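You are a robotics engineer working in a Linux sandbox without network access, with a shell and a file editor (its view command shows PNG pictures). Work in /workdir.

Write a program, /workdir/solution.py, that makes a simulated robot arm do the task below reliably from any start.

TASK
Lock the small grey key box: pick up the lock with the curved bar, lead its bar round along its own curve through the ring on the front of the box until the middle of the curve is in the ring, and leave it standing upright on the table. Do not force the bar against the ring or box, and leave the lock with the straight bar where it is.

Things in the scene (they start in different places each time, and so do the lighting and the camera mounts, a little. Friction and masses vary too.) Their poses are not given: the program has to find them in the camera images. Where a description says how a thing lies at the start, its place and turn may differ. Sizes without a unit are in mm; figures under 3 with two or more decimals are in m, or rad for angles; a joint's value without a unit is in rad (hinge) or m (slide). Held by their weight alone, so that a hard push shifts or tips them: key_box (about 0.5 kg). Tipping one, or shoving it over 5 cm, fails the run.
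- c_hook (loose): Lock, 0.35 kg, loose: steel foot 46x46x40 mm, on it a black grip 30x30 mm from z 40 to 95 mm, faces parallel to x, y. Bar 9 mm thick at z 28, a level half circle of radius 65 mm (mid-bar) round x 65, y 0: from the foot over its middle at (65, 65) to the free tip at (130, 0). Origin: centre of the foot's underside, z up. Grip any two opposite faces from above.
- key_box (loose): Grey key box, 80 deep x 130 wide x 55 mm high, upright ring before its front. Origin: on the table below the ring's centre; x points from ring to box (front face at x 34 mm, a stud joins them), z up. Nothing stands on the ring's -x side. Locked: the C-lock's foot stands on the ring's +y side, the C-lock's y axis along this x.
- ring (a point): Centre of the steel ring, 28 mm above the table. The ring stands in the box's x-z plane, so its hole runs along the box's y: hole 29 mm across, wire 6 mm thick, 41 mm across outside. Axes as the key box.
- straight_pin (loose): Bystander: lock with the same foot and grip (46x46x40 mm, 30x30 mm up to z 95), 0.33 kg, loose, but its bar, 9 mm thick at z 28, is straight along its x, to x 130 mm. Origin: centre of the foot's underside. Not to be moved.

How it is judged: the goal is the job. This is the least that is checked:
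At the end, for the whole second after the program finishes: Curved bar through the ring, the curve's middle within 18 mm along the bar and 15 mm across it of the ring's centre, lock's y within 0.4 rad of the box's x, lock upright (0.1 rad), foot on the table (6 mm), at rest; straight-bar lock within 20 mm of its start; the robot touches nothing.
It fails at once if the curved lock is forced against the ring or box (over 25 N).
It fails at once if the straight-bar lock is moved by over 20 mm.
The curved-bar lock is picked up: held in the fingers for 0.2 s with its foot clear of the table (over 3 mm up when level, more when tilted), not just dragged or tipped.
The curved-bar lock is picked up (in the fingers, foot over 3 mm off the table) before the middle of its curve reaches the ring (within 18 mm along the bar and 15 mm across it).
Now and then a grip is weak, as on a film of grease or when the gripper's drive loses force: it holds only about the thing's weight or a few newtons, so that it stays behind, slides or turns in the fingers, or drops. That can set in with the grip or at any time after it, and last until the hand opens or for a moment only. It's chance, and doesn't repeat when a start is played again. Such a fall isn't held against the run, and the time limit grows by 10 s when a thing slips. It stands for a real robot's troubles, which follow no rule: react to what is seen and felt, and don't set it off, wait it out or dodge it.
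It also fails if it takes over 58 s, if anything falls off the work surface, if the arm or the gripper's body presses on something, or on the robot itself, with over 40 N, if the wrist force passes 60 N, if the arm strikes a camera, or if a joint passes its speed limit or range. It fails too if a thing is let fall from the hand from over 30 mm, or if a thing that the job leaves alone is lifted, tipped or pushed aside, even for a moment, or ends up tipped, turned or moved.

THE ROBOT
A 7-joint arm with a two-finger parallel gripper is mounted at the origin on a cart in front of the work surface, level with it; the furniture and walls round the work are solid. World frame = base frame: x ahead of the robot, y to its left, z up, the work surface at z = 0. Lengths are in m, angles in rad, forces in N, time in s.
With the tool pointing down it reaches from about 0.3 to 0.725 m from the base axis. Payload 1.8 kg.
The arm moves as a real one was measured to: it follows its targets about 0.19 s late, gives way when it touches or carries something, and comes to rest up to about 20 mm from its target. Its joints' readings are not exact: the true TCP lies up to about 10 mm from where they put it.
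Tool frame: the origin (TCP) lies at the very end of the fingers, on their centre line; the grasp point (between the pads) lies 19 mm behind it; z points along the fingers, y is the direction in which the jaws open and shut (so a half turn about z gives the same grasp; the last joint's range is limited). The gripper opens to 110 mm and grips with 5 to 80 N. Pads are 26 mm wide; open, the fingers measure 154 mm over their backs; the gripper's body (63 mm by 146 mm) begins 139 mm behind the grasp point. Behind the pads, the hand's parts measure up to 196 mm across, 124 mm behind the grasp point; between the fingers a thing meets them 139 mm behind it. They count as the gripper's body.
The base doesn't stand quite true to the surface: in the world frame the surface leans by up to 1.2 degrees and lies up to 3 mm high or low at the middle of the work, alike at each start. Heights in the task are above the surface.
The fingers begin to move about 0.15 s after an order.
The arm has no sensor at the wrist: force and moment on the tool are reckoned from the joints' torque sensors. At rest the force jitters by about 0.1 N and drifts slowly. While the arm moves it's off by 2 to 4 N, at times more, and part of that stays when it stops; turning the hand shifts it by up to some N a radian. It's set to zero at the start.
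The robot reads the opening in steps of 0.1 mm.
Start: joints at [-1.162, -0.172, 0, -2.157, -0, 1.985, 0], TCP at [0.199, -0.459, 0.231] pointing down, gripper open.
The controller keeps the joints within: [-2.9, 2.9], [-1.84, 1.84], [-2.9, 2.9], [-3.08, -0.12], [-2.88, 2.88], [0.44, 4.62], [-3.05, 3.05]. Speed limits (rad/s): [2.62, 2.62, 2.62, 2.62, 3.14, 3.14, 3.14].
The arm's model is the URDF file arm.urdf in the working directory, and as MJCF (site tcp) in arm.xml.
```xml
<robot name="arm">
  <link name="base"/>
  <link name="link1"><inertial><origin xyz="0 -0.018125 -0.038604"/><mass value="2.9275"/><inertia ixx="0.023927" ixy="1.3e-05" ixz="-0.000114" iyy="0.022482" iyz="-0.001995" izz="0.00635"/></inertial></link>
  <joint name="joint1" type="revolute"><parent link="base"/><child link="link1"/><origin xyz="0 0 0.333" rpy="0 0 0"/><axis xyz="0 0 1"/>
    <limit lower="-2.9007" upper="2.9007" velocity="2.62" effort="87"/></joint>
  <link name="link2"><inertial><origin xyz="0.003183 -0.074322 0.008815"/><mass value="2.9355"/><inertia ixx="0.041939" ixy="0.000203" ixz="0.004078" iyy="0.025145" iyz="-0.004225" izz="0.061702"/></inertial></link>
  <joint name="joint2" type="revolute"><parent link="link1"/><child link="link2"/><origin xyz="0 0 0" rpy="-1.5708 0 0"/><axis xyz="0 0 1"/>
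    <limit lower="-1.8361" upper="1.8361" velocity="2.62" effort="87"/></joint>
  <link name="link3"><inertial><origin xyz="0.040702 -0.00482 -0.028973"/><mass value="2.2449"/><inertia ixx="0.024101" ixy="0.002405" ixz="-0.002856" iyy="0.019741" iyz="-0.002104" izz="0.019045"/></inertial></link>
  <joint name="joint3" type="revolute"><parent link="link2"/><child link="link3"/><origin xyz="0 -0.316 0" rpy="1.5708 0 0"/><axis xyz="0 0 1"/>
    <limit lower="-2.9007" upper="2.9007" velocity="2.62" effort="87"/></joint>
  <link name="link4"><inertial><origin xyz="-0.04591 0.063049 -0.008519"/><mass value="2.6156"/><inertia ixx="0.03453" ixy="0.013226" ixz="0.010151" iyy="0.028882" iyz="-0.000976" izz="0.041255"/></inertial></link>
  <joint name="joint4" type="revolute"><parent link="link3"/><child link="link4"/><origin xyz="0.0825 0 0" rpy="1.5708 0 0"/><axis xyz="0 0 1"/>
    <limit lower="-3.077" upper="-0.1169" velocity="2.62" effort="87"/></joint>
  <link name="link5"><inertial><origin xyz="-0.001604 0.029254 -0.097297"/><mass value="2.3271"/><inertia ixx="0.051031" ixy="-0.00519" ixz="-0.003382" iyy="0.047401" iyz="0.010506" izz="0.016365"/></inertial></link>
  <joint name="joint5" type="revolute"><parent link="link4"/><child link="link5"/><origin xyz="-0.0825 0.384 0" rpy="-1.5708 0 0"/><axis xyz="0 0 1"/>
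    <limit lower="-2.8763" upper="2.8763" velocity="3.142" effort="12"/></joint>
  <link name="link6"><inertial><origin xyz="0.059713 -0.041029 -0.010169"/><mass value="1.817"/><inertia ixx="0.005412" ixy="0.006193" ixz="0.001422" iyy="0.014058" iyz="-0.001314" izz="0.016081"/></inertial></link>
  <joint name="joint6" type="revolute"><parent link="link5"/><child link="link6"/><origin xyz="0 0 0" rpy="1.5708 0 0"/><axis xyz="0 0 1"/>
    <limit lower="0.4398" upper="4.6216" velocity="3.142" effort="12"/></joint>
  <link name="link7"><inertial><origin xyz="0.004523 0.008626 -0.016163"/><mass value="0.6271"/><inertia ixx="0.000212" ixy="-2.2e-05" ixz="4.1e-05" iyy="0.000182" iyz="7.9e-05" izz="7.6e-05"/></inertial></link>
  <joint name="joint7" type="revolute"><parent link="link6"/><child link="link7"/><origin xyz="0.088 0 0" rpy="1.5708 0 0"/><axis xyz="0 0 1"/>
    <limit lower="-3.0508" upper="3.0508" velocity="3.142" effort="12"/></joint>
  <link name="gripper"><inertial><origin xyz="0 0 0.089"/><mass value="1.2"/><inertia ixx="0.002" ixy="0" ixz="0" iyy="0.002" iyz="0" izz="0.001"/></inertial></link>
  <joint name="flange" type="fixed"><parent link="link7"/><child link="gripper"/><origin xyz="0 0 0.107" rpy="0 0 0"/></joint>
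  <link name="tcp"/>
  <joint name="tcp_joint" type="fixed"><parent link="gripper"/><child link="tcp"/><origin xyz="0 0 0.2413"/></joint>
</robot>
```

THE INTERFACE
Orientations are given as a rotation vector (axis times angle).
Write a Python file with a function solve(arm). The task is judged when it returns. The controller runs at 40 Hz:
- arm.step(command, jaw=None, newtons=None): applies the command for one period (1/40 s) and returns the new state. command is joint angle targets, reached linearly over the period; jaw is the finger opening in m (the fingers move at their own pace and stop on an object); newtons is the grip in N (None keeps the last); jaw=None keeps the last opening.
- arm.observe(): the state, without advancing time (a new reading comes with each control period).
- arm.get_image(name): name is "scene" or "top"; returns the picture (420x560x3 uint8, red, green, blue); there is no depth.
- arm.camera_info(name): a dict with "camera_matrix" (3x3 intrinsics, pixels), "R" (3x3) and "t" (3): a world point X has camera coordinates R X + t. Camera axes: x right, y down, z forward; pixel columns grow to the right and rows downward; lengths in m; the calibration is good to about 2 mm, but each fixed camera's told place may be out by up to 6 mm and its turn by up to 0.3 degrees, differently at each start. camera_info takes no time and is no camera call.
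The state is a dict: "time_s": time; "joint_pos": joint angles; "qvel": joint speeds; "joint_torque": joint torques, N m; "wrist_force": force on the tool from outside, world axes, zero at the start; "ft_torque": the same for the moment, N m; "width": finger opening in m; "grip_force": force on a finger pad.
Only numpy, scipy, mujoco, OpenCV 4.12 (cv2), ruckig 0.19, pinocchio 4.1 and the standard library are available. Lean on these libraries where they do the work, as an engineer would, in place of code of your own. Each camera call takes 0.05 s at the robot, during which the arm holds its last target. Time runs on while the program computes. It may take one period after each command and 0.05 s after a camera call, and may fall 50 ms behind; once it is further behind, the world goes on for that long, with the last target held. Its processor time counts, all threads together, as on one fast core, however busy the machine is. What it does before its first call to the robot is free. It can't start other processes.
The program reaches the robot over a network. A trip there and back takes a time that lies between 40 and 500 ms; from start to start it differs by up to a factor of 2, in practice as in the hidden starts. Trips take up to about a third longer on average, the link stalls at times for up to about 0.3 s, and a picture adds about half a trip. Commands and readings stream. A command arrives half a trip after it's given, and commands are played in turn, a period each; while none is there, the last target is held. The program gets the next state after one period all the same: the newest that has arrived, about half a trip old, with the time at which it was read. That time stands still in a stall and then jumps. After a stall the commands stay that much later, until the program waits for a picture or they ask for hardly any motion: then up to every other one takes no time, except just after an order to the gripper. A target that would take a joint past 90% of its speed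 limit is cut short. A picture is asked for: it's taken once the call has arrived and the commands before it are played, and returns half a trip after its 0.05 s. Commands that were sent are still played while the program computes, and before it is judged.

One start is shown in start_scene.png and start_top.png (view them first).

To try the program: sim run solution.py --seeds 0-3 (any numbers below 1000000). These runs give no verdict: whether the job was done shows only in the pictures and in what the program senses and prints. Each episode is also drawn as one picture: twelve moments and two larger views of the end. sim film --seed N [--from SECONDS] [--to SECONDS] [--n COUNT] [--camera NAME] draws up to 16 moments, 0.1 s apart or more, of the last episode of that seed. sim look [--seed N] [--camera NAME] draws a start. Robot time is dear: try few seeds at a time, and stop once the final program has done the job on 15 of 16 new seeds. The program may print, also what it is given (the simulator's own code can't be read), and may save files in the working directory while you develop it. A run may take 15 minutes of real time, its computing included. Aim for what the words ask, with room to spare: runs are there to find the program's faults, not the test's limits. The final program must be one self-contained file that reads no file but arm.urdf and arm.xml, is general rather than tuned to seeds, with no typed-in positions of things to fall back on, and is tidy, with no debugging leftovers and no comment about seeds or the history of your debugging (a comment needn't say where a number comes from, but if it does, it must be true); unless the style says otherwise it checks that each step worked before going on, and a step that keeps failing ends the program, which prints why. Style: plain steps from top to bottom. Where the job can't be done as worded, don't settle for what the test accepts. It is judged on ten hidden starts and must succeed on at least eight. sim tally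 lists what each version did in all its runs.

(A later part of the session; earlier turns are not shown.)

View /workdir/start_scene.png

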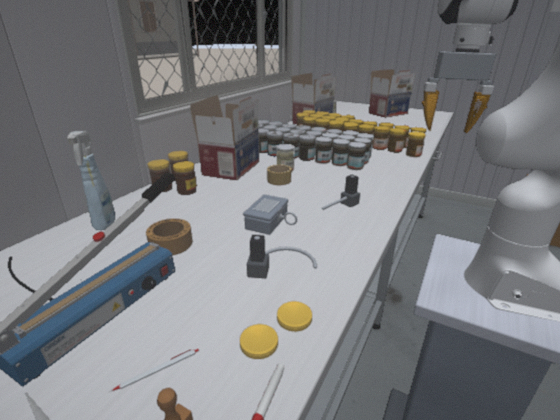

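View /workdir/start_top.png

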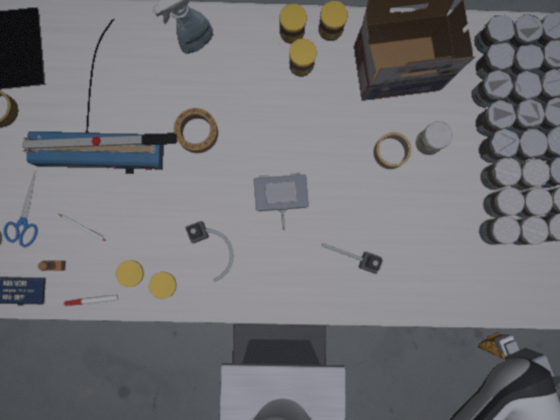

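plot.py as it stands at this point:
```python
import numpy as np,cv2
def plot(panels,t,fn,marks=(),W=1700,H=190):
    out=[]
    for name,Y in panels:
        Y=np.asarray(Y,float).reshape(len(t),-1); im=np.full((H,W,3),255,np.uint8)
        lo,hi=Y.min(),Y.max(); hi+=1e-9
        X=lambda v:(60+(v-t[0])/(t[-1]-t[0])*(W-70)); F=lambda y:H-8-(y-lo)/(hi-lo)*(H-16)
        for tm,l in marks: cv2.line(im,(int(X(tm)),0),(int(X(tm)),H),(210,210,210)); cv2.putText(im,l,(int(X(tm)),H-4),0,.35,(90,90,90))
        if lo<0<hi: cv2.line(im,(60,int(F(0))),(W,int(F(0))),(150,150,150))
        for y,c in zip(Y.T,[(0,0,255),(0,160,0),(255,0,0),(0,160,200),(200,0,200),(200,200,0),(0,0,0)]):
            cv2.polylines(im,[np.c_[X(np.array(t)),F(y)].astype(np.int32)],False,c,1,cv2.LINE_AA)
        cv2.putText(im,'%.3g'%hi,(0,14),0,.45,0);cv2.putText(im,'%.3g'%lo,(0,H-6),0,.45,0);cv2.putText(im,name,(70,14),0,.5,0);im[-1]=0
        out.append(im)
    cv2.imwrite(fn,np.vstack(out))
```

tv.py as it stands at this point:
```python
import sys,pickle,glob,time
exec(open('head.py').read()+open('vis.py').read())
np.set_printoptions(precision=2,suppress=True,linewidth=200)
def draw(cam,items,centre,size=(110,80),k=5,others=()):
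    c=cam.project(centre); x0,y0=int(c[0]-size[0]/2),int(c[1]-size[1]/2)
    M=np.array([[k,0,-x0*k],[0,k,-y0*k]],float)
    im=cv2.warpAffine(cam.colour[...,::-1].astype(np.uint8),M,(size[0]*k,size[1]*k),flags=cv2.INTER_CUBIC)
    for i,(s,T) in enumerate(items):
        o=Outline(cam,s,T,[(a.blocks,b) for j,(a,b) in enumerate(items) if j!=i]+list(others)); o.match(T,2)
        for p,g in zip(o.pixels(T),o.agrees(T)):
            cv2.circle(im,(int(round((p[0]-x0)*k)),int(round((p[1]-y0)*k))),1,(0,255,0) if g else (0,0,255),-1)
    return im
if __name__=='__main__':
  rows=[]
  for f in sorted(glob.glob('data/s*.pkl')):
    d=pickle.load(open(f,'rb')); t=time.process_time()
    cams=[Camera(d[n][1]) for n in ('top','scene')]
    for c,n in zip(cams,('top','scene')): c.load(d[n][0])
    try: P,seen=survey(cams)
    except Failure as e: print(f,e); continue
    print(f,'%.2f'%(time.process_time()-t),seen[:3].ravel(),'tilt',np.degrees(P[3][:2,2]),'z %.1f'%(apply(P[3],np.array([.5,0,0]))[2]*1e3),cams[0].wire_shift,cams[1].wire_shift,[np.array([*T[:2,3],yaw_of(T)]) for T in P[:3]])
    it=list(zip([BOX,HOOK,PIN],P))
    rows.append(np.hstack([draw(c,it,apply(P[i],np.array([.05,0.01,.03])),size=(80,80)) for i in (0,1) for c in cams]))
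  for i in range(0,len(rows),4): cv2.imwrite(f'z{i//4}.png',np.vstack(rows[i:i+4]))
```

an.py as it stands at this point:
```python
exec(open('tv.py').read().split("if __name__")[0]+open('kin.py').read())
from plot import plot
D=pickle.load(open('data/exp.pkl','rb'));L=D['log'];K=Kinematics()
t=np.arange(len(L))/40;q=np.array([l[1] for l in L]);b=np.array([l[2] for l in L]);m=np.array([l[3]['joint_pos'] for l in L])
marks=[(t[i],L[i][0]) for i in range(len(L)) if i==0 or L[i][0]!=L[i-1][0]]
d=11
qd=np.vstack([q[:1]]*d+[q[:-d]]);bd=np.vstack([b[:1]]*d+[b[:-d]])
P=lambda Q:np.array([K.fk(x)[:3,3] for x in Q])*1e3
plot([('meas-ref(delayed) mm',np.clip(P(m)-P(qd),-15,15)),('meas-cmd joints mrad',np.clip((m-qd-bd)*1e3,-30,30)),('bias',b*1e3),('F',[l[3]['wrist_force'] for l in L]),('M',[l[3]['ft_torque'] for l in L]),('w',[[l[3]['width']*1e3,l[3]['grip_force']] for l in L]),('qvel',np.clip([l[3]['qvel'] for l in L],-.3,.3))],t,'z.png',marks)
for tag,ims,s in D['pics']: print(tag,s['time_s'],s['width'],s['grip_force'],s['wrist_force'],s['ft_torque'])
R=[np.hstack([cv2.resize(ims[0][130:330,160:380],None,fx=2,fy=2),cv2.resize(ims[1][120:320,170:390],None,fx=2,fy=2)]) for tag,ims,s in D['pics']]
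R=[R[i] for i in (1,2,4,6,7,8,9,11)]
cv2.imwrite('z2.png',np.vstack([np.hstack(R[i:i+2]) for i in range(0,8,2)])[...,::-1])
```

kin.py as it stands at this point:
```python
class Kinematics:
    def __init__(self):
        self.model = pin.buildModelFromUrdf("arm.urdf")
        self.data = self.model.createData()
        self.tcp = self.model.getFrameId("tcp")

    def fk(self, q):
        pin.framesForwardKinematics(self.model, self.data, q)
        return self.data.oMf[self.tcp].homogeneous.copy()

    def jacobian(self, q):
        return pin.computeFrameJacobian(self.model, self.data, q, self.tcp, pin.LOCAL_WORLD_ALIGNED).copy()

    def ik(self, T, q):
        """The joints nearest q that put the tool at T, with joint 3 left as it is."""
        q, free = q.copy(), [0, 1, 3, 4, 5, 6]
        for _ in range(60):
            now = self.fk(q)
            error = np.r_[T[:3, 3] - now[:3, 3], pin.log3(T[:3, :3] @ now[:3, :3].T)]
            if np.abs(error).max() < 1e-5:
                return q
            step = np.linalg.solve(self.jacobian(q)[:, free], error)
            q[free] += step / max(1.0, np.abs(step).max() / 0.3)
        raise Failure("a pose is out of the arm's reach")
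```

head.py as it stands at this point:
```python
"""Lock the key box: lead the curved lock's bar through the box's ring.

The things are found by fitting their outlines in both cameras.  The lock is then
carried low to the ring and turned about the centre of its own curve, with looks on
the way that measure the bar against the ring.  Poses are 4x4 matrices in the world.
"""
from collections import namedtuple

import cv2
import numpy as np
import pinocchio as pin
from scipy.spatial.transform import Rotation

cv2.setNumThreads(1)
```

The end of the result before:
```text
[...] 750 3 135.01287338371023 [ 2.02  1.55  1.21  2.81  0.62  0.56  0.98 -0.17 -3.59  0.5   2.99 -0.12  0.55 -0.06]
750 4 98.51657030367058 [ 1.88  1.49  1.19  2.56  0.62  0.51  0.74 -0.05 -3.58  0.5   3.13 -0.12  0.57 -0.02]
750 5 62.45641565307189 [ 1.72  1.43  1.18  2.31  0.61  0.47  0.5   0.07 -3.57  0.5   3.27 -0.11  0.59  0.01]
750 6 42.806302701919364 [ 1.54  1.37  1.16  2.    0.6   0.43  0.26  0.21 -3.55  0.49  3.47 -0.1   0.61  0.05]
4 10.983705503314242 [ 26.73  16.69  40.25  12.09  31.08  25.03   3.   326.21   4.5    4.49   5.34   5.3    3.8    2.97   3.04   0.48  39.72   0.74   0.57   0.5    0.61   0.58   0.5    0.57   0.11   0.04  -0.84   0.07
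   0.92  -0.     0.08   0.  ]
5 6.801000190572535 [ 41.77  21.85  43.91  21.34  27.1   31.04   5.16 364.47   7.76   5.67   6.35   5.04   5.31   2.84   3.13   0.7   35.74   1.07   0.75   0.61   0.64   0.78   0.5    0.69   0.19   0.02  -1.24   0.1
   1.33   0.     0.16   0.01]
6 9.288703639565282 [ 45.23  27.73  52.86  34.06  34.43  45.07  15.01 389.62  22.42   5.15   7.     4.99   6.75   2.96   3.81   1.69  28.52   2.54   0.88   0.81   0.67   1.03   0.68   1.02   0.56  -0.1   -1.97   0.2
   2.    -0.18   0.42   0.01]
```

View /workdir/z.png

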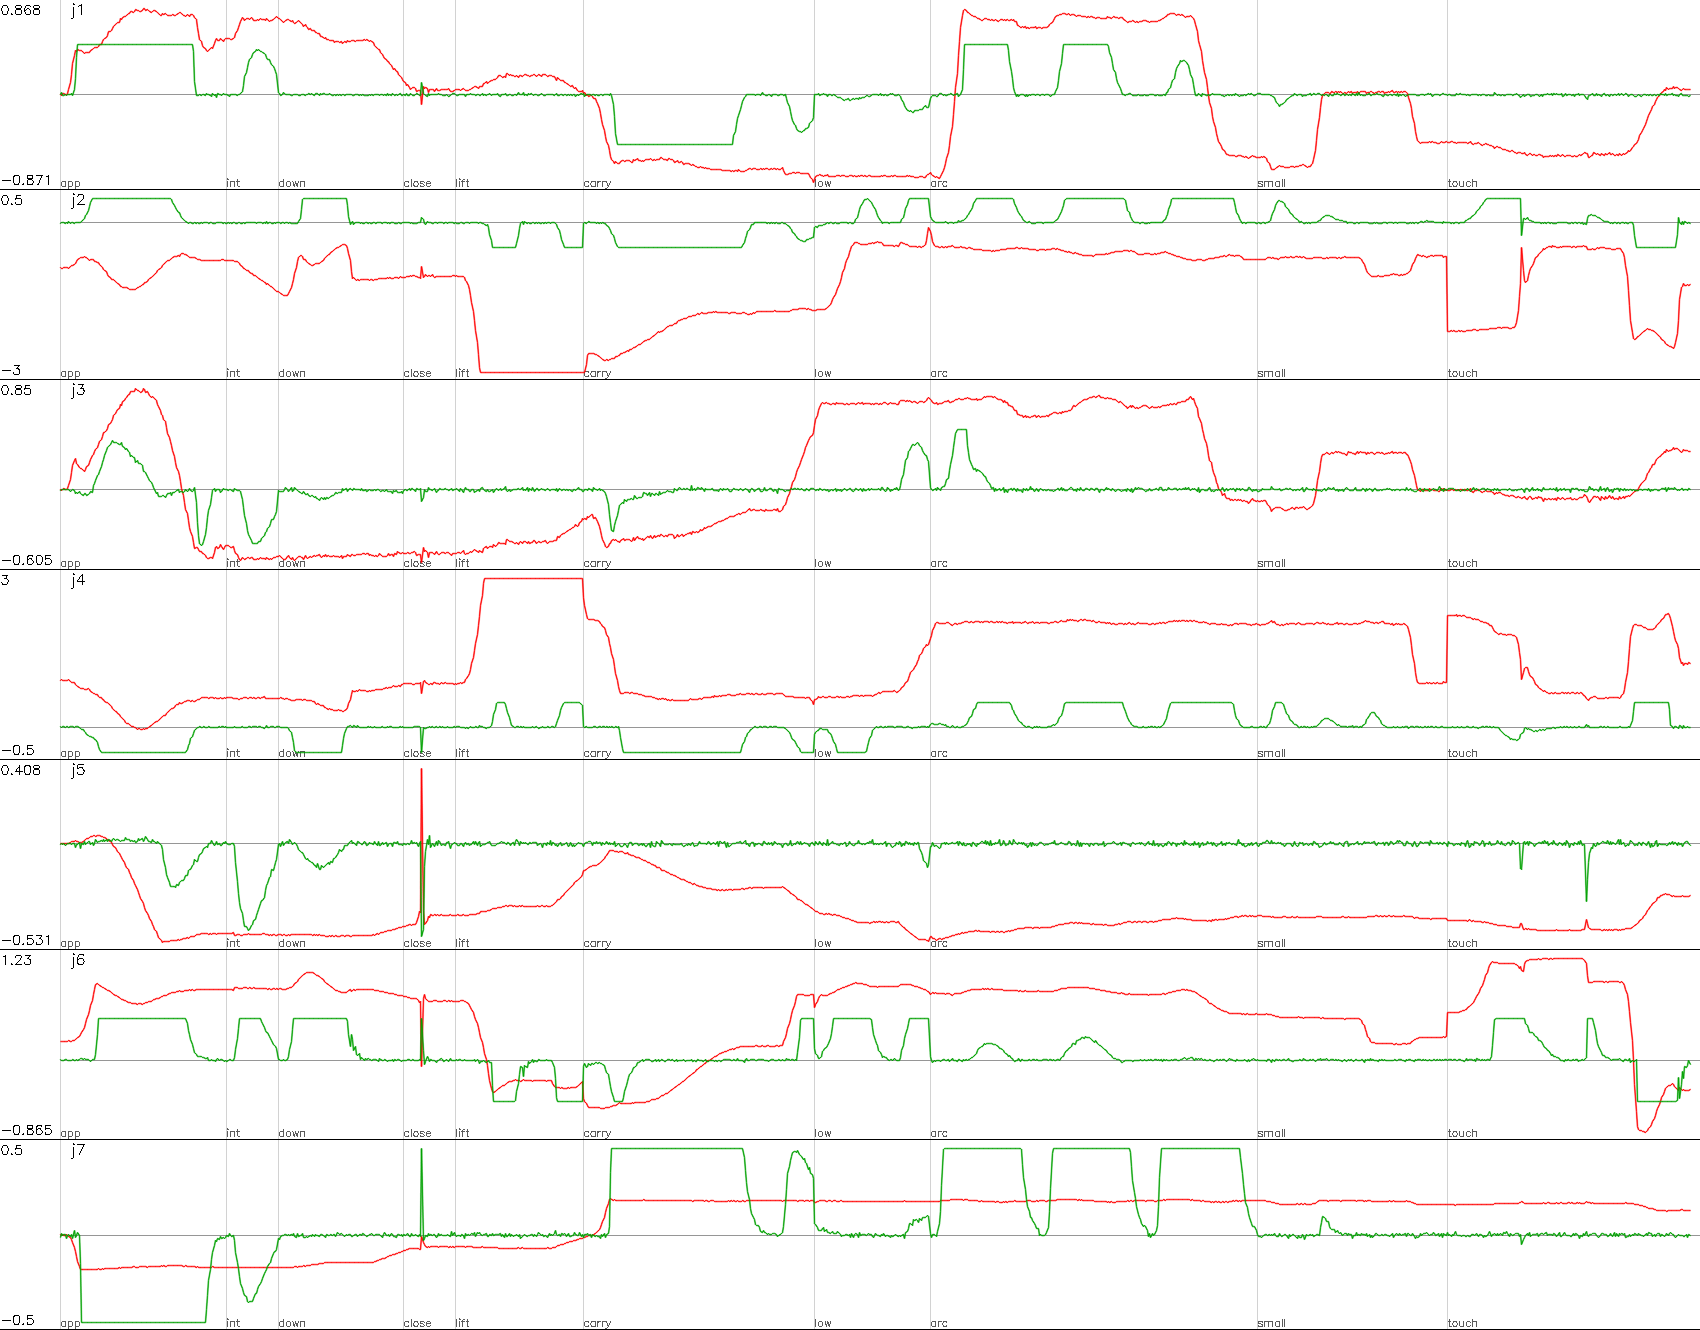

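```bash
cd /workdir; cat > an2.py <<'E'
exec(open('tv.py').read().split("if __name__")[0]+open('kin.py').read())
D=pickle.load(open('data/exp.pkl','rb'));K=Kinematics();box,hook,pn,table=D['P']
d=pickle.load(open('data/s5.pkl','rb'));cams=[Camera(d[n][1]) for n in ('top','scene')]
for c,i in zip(cams,D['pics'][0][1]): c.load(i)
(box,hook,pn,table),_=survey(cams)
out=[]
for tag,ims,s in D['pics']:
    for c,i in zip(cams,ims): c.load(i)
    T=K.fk(s['joint_pos']);w=s['width']/2;c=cams[1]
    k=6;ce=c.project(apply(T,np.array([0,0,-.03])));x0,y0=int(ce[0]-36),int(ce[1]-45)
    im=cv2.warpAffine(ims[1][...,::-1].copy(),np.array([[k,0,-x0*k],[0,k,-y0*k]],float),(72*k,90*k),flags=cv2.INTER_CUBIC)
    for sg in (1,-1):
        P=np.array([[-.013,sg*w,0],[.013,sg*w,0],[.013,sg*w,-.12],[-.013,sg*w,-.12]])
        cv2.polylines(im,[((c.project(apply(T,P))-[x0,y0])*k).astype(np.int32)],True,(0,255,0),1)
    cv2.putText(im,tag,(5,20),0,.6,0);out.append(im)
    if tag in('closed','lifted','pre','pre2','arc','touch'):
        g=T@inv(D['G'])
        hand=(np.array([[[-.013,-.05,-.14],[.013,.05,0]],[[-.035,-.075,-.25],[.035,.075,-.14]],[[-.05,-.05,-.5],[.05,.05,-.25]]]),T)
        (H,),seen=fit(lambda x:[nudged(g,x)],np.array([.01]*3+[.05]*3),[HOOK],cams,[hand,(BOX_BLOCKS,box)],reaches=(5,4,3,2,2))
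        E=inv(g)@H;print(tag,E[:3,3]*1e3,np.degrees(pin.log3(E[:3,:3])),seen,(inv(table)@H)[2,3]*1e3,(H[:3,3]-g[:3,3])*1e3, 'tip',apply(inv(box)@H,curve(0))*1e3)
cv2.imwrite('z.png',np.vstack([np.hstack(out[i:i+4]) for i in (0,4,8)]))
E
python an2.py
```

View /workdir/z.png

```text
closed [-0.4  -0.3   1.88] [0.91 0.55 0.81] [[0.83 1.  ]] 1.8864053834775207 [ 0.2  -0.43  1.89] tip [[-50.66 279.71  28.7 ]]
lifted [0.33 0.29 2.2 ] [1.1  0.67 0.88] [[0.8 1. ]] 33.70138918407302 [-0.18  0.45  2.19] tip [[-50.62 279.52  60.04]]
pre [ 2.99 -3.6   4.98] [ 0.23  1.12 -0.38] [[0.95 0.93]] 35.04855212507267 [ 3.77 -2.78  4.98] tip [[-40.32  17.23  59.93]]
pre2 [ 2.89 -3.61  5.06] [ 0.27  1.22 -0.53] [[0.95 0.94]] 17.467143364245967 [ 3.65 -2.78  5.09] tip [[-41.79  17.13  42.85]]
arc [ 7.31 -8.04  4.04] [-0.98  1.17 -0.17] [[1. 1.]] 16.52661178285654 [  3.84 -10.07   4.27] tip [[-37.96 -33.19  42.3 ]]
arc [11.76 -7.75  4.07] [-2.36  0.29 -0.42] [[1. 1.]] 16.476739615347636 [  0.16 -13.98   4.41] tip [[-61.73 -69.11  44.36]]
arc [15.85 -3.36  4.37] [ 0.02 -0.   -0.12] [[1. 1.]] 16.51291980965719 [ -4.95 -15.33   4.71] tip [[-109.29  -79.98   44.53]]
touch [15.96 -3.26  4.58] [0.85 0.16 0.1 ] [[1. 1.]] 3.5657826502602528 [ -4.88 -15.44   4.89] tip [[-103.66  -77.4    31.  ]]
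```

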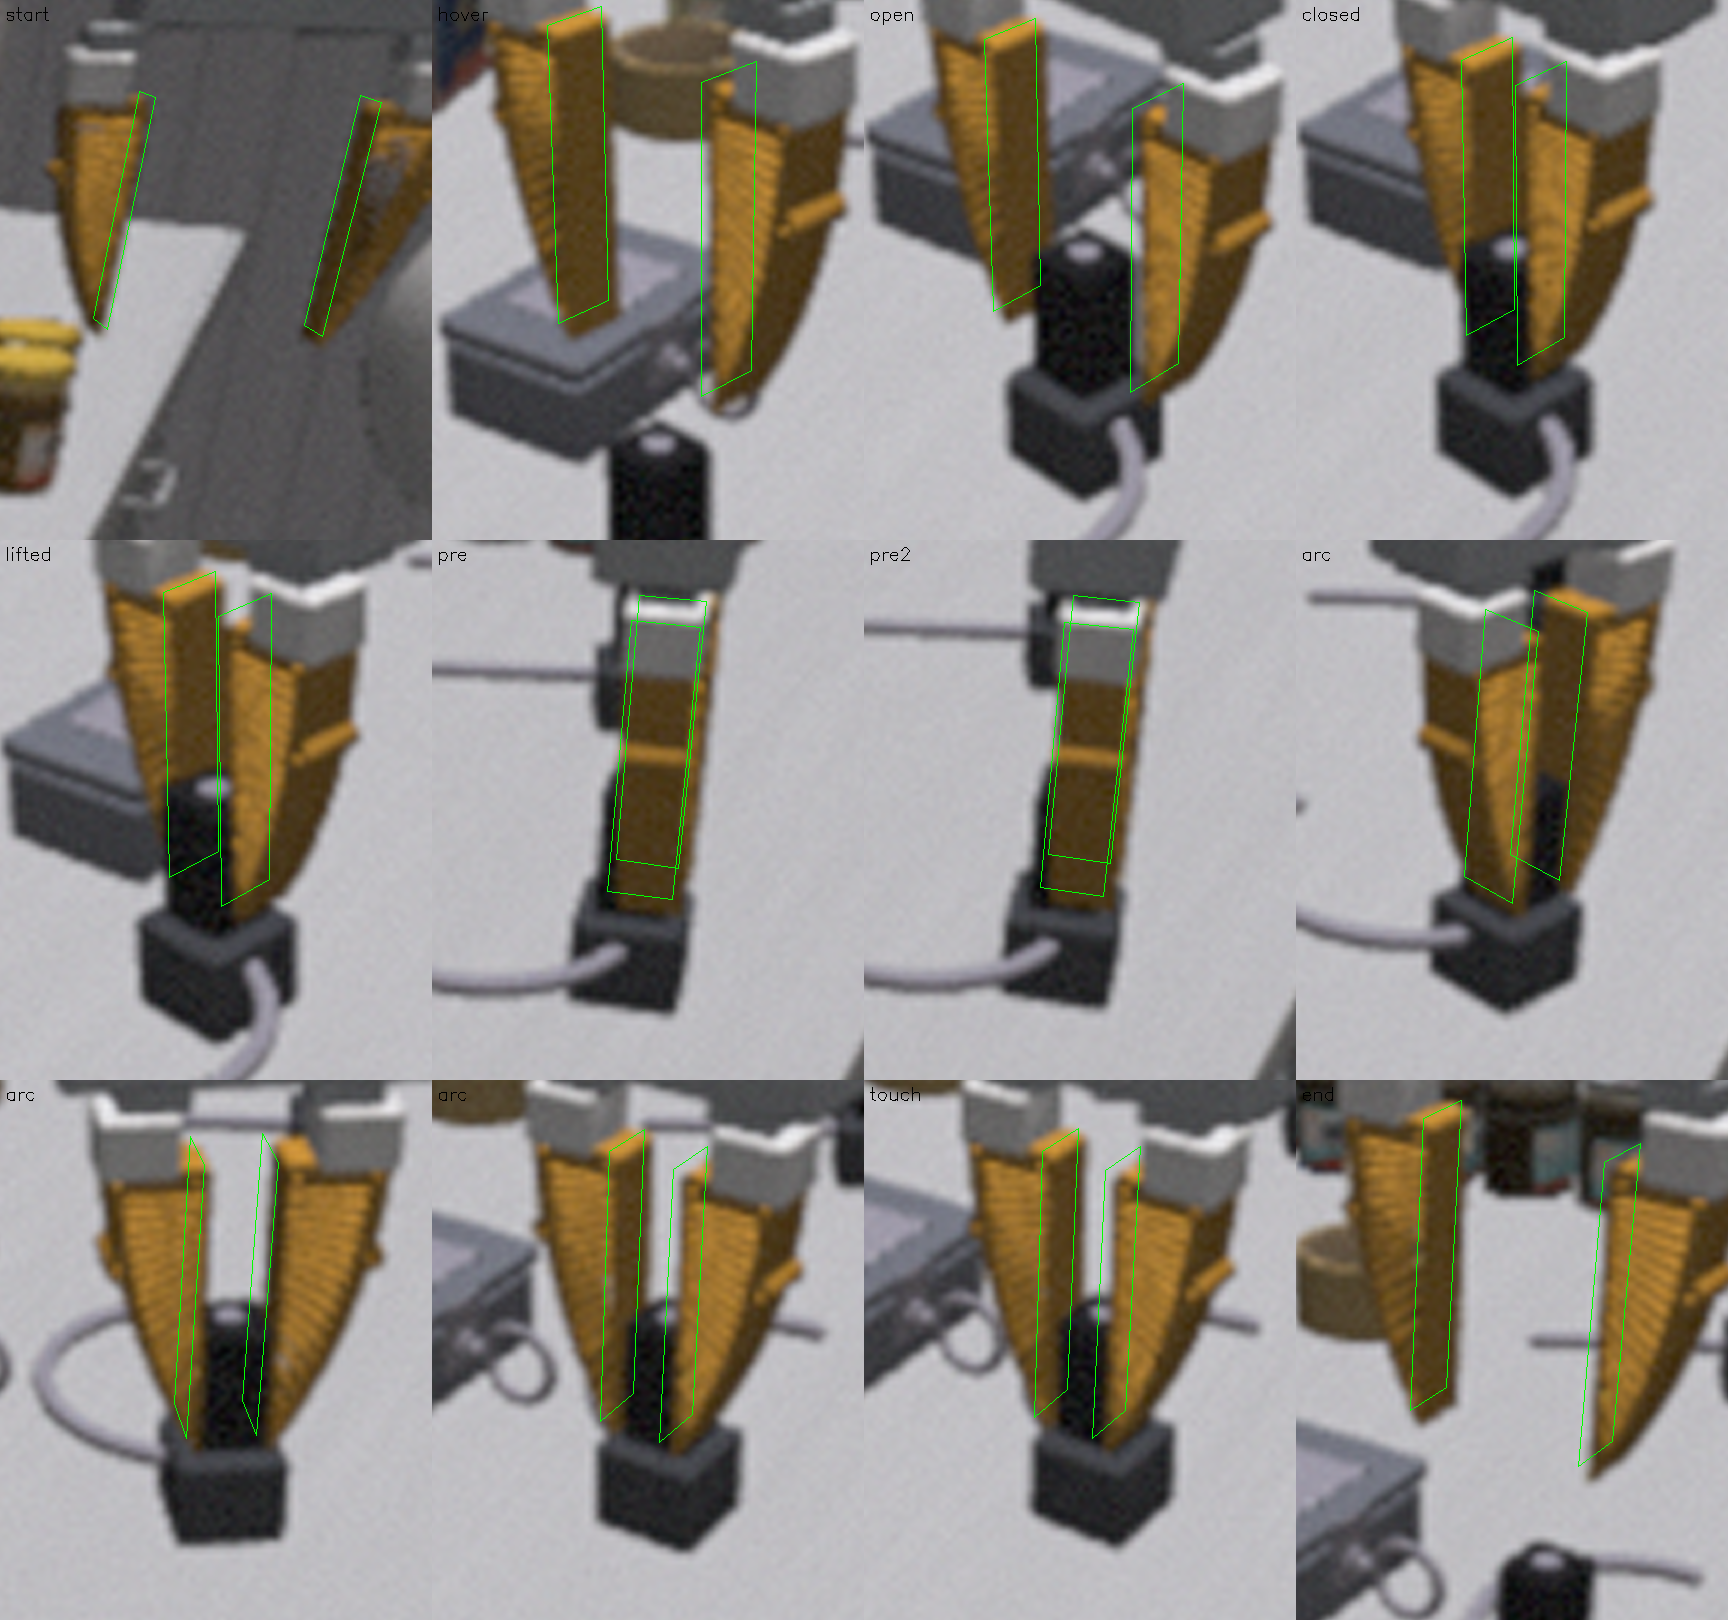

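```bash
cd /workdir; cat >> an2.py <<'E'
print('free standing')
g=H;out=[]
for idx in (-2,-1,1):
  tag,ims,s=D['pics'][idx]
  if idx==1:g=hook
  for c,i in zip(cams,ims): c.load(i)
  hand=(hand[0],K.fk(s['joint_pos']))
  (H,),seen=fit(lambda x:[nudged(g,x)],np.array([.01]*3+[.05]*3),[HOOK],cams,[hand,(BOX_BLOCKS,box)],reaches=(5,4,3,2,2))
  E=inv(table)@H;print(tag,E[:3,3]*1e3,np.degrees(pin.log3(E[:3,:3])),seen,apply(E,curve([0,1.57]))*1e3)
  out.append(np.hstack([draw(c,[(HOOK,H),(BOX,box)],apply(H,np.array([.04,.04,.03])),size=(110,80),k=7,others=[hand]) for c in cams]))
print(np.degrees(table[:2,2]),cams[0].wire_shift,cams[1].wire_shift)
cv2.imwrite('z.png',np.vstack(out))
E
python an2.py | tail -9
```

View /workdir/z.png

```text
touch [15.96 -3.26  4.58] [0.85 0.16 0.1 ] [[1. 1.]] 3.5657826502602528 [ -4.88 -15.44   4.89] tip [[-103.66  -77.4    31.  ]]
free standing
touch [415.64 113.1    3.52] [  1.35  -1.36 -95.82] [[1. 1.]] [[401.6  -16.18  31.32]
 [472.84  41.83  33.34]]
end [416.07 112.78   1.51] [  0.23  -0.19 -97.72] [[0.95 1.  ]] [[398.49 -16.05  29.41]
 [471.62  39.59  29.75]]
hover [457.53 207.49   0.87] [-0.14  0.57 75.02] [[0.89 1.  ]] [[491.3  333.27  27.73]
 [411.72 287.34  28.55]]
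[0.46 1.17] [ 0.03 -0.44] [-0.13  0.66]
```

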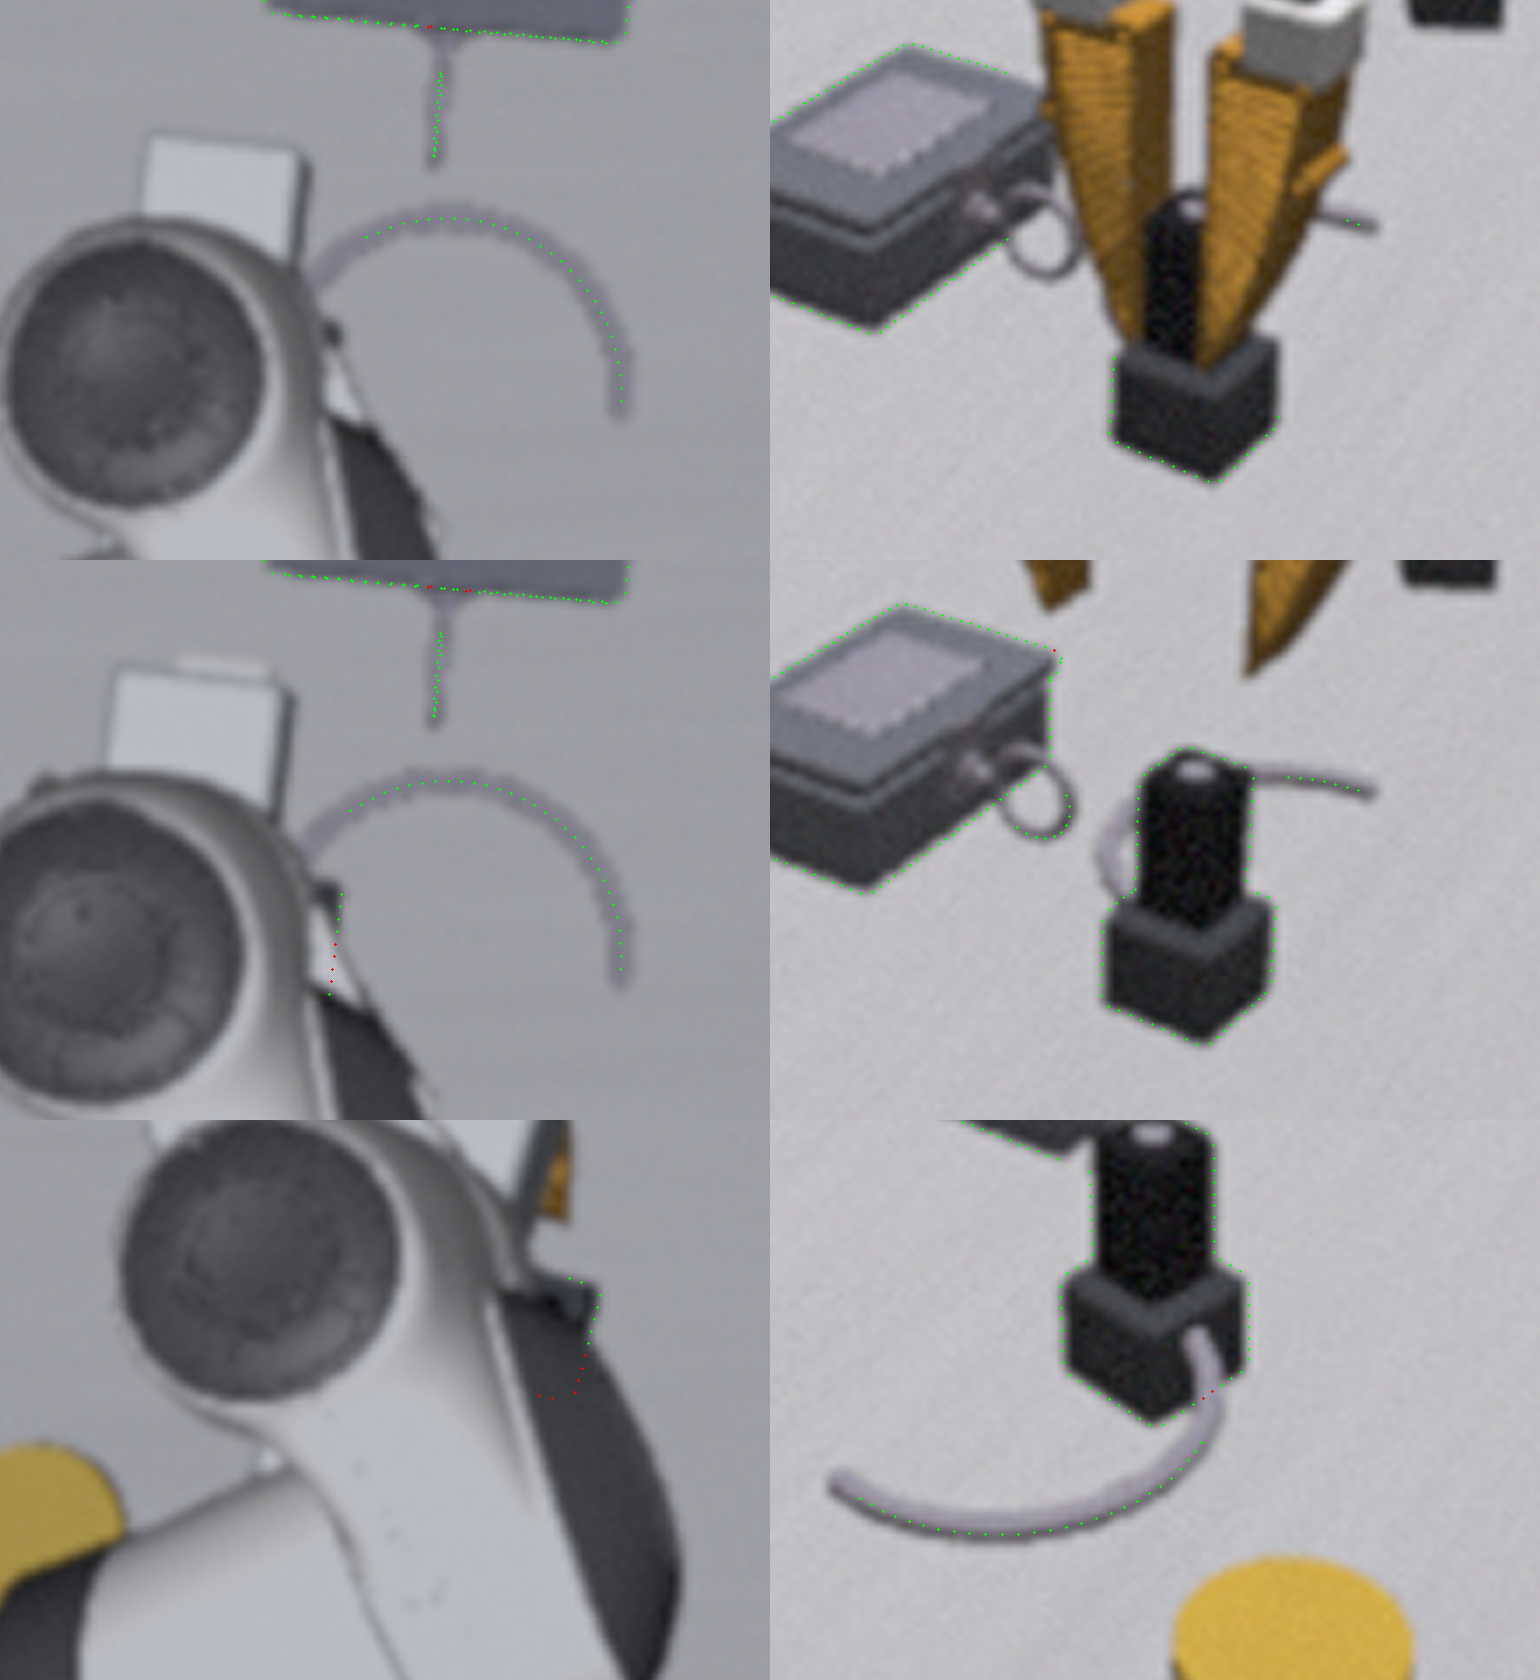

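```bash
cd /workdir; cat > rob.py <<'E'
# ---------------------------------------------------------------- the arm

PERIOD = 1 / 40
JOINT_LOW = np.array([-2.9, -1.84, -2.9, -3.08, -2.88, 0.44, -3.05])
JOINT_HIGH = np.array([2.9, 1.84, 2.9, -0.12, 2.88, 4.62, 3.05])

# The arm acts like springs and dampers, in the joints and at the flange, with dry friction.
JOINT_SPRING = np.diag([40.0, 30, 50, 25, 35, 25, 10])
JOINT_DAMPER = np.diag([4.0, 6, 5, 5, 3, 2, 1])
FLANGE_SPRING = np.diag([400.0, 400, 400, 15, 15, 15])
FLANGE_DAMPER = np.diag([37.0, 37, 37, 2, 2, 2])
FRICTION = np.array([0.65, 0.7, 0.5, 0.7, 0.45, 0.5, 0.25])
MAX_TRIM = np.array([3.0, 6, 3, 5, 1.5, 2, 0.7])


class Robot:
    """Leads the soft arm along joint paths, making up for its lag, friction and load."""

    def __init__(self, arm):
        self.arm = arm
        self.model = pin.buildModelFromUrdf("arm.urdf")
        self.data = self.model.createData()
        self.state = arm.observe()
        self.q = np.array(self.state["joint_pos"])      # where the arm is meant to be
        self.recent = deque([self.q] * 24, maxlen=24)
        self.forces = deque([self.state["wrist_force"]], maxlen=6)
        self.stalled = 0                                # periods by which the link runs late
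        self.error = np.zeros(7)
        self.trim = np.zeros(7)                         # integral torque
        self.sliding = np.zeros(7)                      # direction of the friction to overcome
        self.load = 0.0

    def fk(self, q, frame="tcp"):
        pin.framesForwardKinematics(self.model, self.data, q)
        return self.data.oMf[self.model.getFrameId(frame)].homogeneous.copy()

    def jacobian(self, q, frame="tcp"):
        return pin.computeFrameJacobian(self.model, self.data, q, self.model.getFrameId(frame),
                                        pin.LOCAL_WORLD_ALIGNED).copy()

    def ik(self, T, q):
        """The joints nearest q that put the tool at T, with joint 3 left as it is."""
        q, free = q.copy(), [0, 1, 3, 4, 5, 6]
        for _ in range(60):
            now = self.fk(q)
            error = np.r_[T[:3, 3] - now[:3, 3], pin.log3(T[:3, :3] @ now[:3, :3].T)]
            if np.abs(error).max() < 1e-5:
                return q
            step = np.linalg.solve(self.jacobian(q)[:, free], error)
            q[free] += step / max(1.0, np.abs(step).max() / 0.3)
        raise Failure("a pose is out of the arm's reach")

    def tool(self):
        return self.fk(self.state["joint_pos"])

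    def force(self):
        return np.mean(self.forces, axis=0)

    def tick(self, q, jaw=None, newtons=None):
        """One control period toward q."""
        speed = (q - self.q) / PERIOD
        J = self.jacobian(q, "gripper")
        spring = JOINT_SPRING + J.T @ FLANGE_SPRING @ J
        damper = JOINT_DAMPER + J.T @ FLANGE_DAMPER @ J
        self.sliding += 0.5 * (np.clip((speed + 3 * self.error) / 0.012, -1, 1) - self.sliding)
        torque = self.trim + FRICTION * self.sliding + damper @ speed + J[2] * self.load
        command = np.clip(q + np.linalg.solve(spring, torque), JOINT_LOW, JOINT_HIGH)
        read_at = self.state["time_s"]
        self.state = self.arm.step(command, jaw, newtons)
        self.q = q
        self.recent.appendleft(q)
        if self.state["time_s"] == read_at:
            self.stalled += 1
            self.error = np.zeros(7)
            return
        self.forces.append(self.state["wrist_force"])
        # The link's delay is unknown, so the reading is compared with the nearest recent target.
        errors = np.array(self.recent)[3:10 + self.stalled] - self.state["joint_pos"]
        self.error = errors[np.linalg.norm(errors, axis=1).argmin()]
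        gain = 2.0 / (1 + self.stalled / 6) / (1 + 2 * np.abs(speed).max() ** 2)
        self.trim = np.clip(self.trim + gain * PERIOD * spring @ self.error, -MAX_TRIM, MAX_TRIM)

    def hold(self, seconds, jaw=None, newtons=None):
        for _ in range(round(seconds / PERIOD)):
            self.tick(self.q, jaw, newtons)

    def settle(self, tolerance=0.0015):
        """Wait, for a second at most, until the arm rests at its target."""
        self.hold(0.2)
        for _ in range(32):
            miss = self.jacobian(self.q) @ (self.q - self.state["joint_pos"])
            off = np.linalg.norm(miss[:3]) + 0.1 * np.linalg.norm(miss[3:])
            if off < tolerance and np.abs(self.state["qvel"]).max() < 0.02:
                return
            self.tick(self.q)

    def follow(self, path, seconds, stop=lambda: False):
        """Run smoothly through path(0..1), in joints. False if stop() broke it off."""
        for u in np.linspace(0, 1, round(seconds / PERIOD) + 1)[1:]:
            q = path(u - np.sin(2 * np.pi * u) / (2 * np.pi))
            if (q < JOINT_LOW).any() or (q > JOINT_HIGH).any():
                raise Failure("the path leaves the joints' range")
            self.tick(q)
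            if stop():
                return False
        return True

    def move_joints(self, q):
        start = self.q
        seconds = max(1.0, 1.2 * np.abs(q - start)[:6].max() + 0.6, 0.9 * abs(q - start)[6] + 0.3)
        self.follow(lambda u: start + u * (q - start), seconds)

    def move(self, tool_path, seconds, stop=lambda: False):
        """Follow tool_path(0..1), blending out any gap between its start and the present target."""
        gap = inv(tool_path(0)) @ self.fk(self.q)
        gap = np.r_[gap[:3, 3], pin.log3(gap[:3, :3])]
        return self.follow(lambda u: self.ik(nudged(tool_path(u), (1 - u) * gap), self.q), seconds, stop)

    def move_to(self, T, seconds, stop=lambda: False):
        return self.move(lambda u: T, seconds, stop)

    def picture(self, name):
        picture = self.arm.get_image(name)
        self.state, self.stalled = self.arm.observe(), 0
        return picture


E
sed -i 's/from collections import namedtuple/from collections import deque, namedtuple/; /scipy.spatial/d' head.py
cat > fake.py <<'E'
exec(open('tv.py').read().split("if __name__")[0]+open('rob.py').read())
import mujoco
from plot import plot
class Fake:
    def __init__(s,delay,fs):
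        s.m=mujoco.MjModel.from_xml_path('arm.xml');s.m.opt.gravity[:]=0;s.m.opt.timestep=.00125;s.m.opt.noslip_iterations=5
        s.m.dof_frictionloss[:]=fs*np.array([.8,.9,.65,.85,.55,.6,.32]);s.m.dof_solimp[:,:2]=.999;s.d=mujoco.MjData(s.m)
        s.d.qpos[:]=[0,0,0,-2.2,0,2.2,0];s.c=s.d.qpos.copy();s.Q=deque([s.c]*delay);s.w=3;mujoco.mj_forward(s.m,s.d);s.log=[]
    def observe(s): return dict(time_s=s.d.time,joint_pos=s.d.qpos.copy(),qvel=s.d.qvel.copy(),wrist_force=np.zeros(3))
    def step(s,c,j=None,n=None):
        s.Q.append(c);c=s.Q.popleft();J=np.zeros((6,7))
        for i in range(20):
            mujoco.mj_jacBody(s.m,s.d,J[:3],J[3:],8);t=s.c+(c-s.c)*(i+1)/20
            s.d.qfrc_applied[:]=(JOINT_SPRING+J.T@FLANGE_SPRING@J)@(t-s.d.qpos)-(JOINT_DAMPER+J.T@FLANGE_DAMPER@J)@s.d.qvel-J[2]*s.w
            mujoco.mj_step(s.m,s.d)
        s.c=c;s.log.append(s.d.qpos.copy());return s.observe()
pan=[]
for delay,fs in ((3,1),(5,1),(7,1),(5,.75),(5,1.3)):
    a=Fake(delay,fs);r=Robot(a);box=flat(.6,0,.1);G=pose((0,0,.06),(np.pi,0,0))
    tu=lambda x,z:box@flat(-.065,0,x-np.pi/2,z)@flat(-.065,0,0)@G
    r.move_joints(r.ik(tu(2.2,.02),r.q));r.settle();n0=len(a.log);T=[]
    r.move(lambda u:tu(2.2-.4*u,.003),1);r.settle()
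    n1=len(a.log)
    for x,y in ((1.8,1.3),(1.3,.85),(.85,.4),(.4,0)):
        r.move(lambda u:tu(x+(y-x)*u,.003),1.1);k=len(a.log);r.settle();T.append(len(a.log)-k)
    r.hold(2)
    E=[]
    for q in a.log[n1:]:
        H=inv(box)@r.fk(q)@inv(G);p=apply(inv(H),np.array([0,0,.031]));E.append([np.hypot(p[0]-.065,p[1])-.065,p[2]-.028])
    E=np.array(E)*1e3;print(delay,fs,np.abs(E).max(0),T);pan.append((str((delay,fs)),np.vstack([E,E[-1:].repeat(500,0)])[:400]))
plot(pan,np.arange(400)/40,'z.png')
E
python fake.py; python - <<'E'
import pickle,numpy as np,cv2
d=pickle.load(open('/workdir/data/s9.pkl','rb'))
cv2.imwrite('/workdir/z2.png',cv2.resize(np.hstack([d['top'][0],d['scene'][0]])[...,::-1],None,fx=1.7,fy=1.7))
E
```

View /workdir/z2.png

```text
3 1 [2.69 3.01] [16, 25, 8, 8]
5 1 [2.5  2.59] [15, 32, 8, 25]
7 1 [2.43 2.45] [19, 35, 8, 29]
5 0.75 [1.98 2.56] [28, 28, 19, 18]
5 1.3 [6.   3.81] [8, 10, 40, 34]
```

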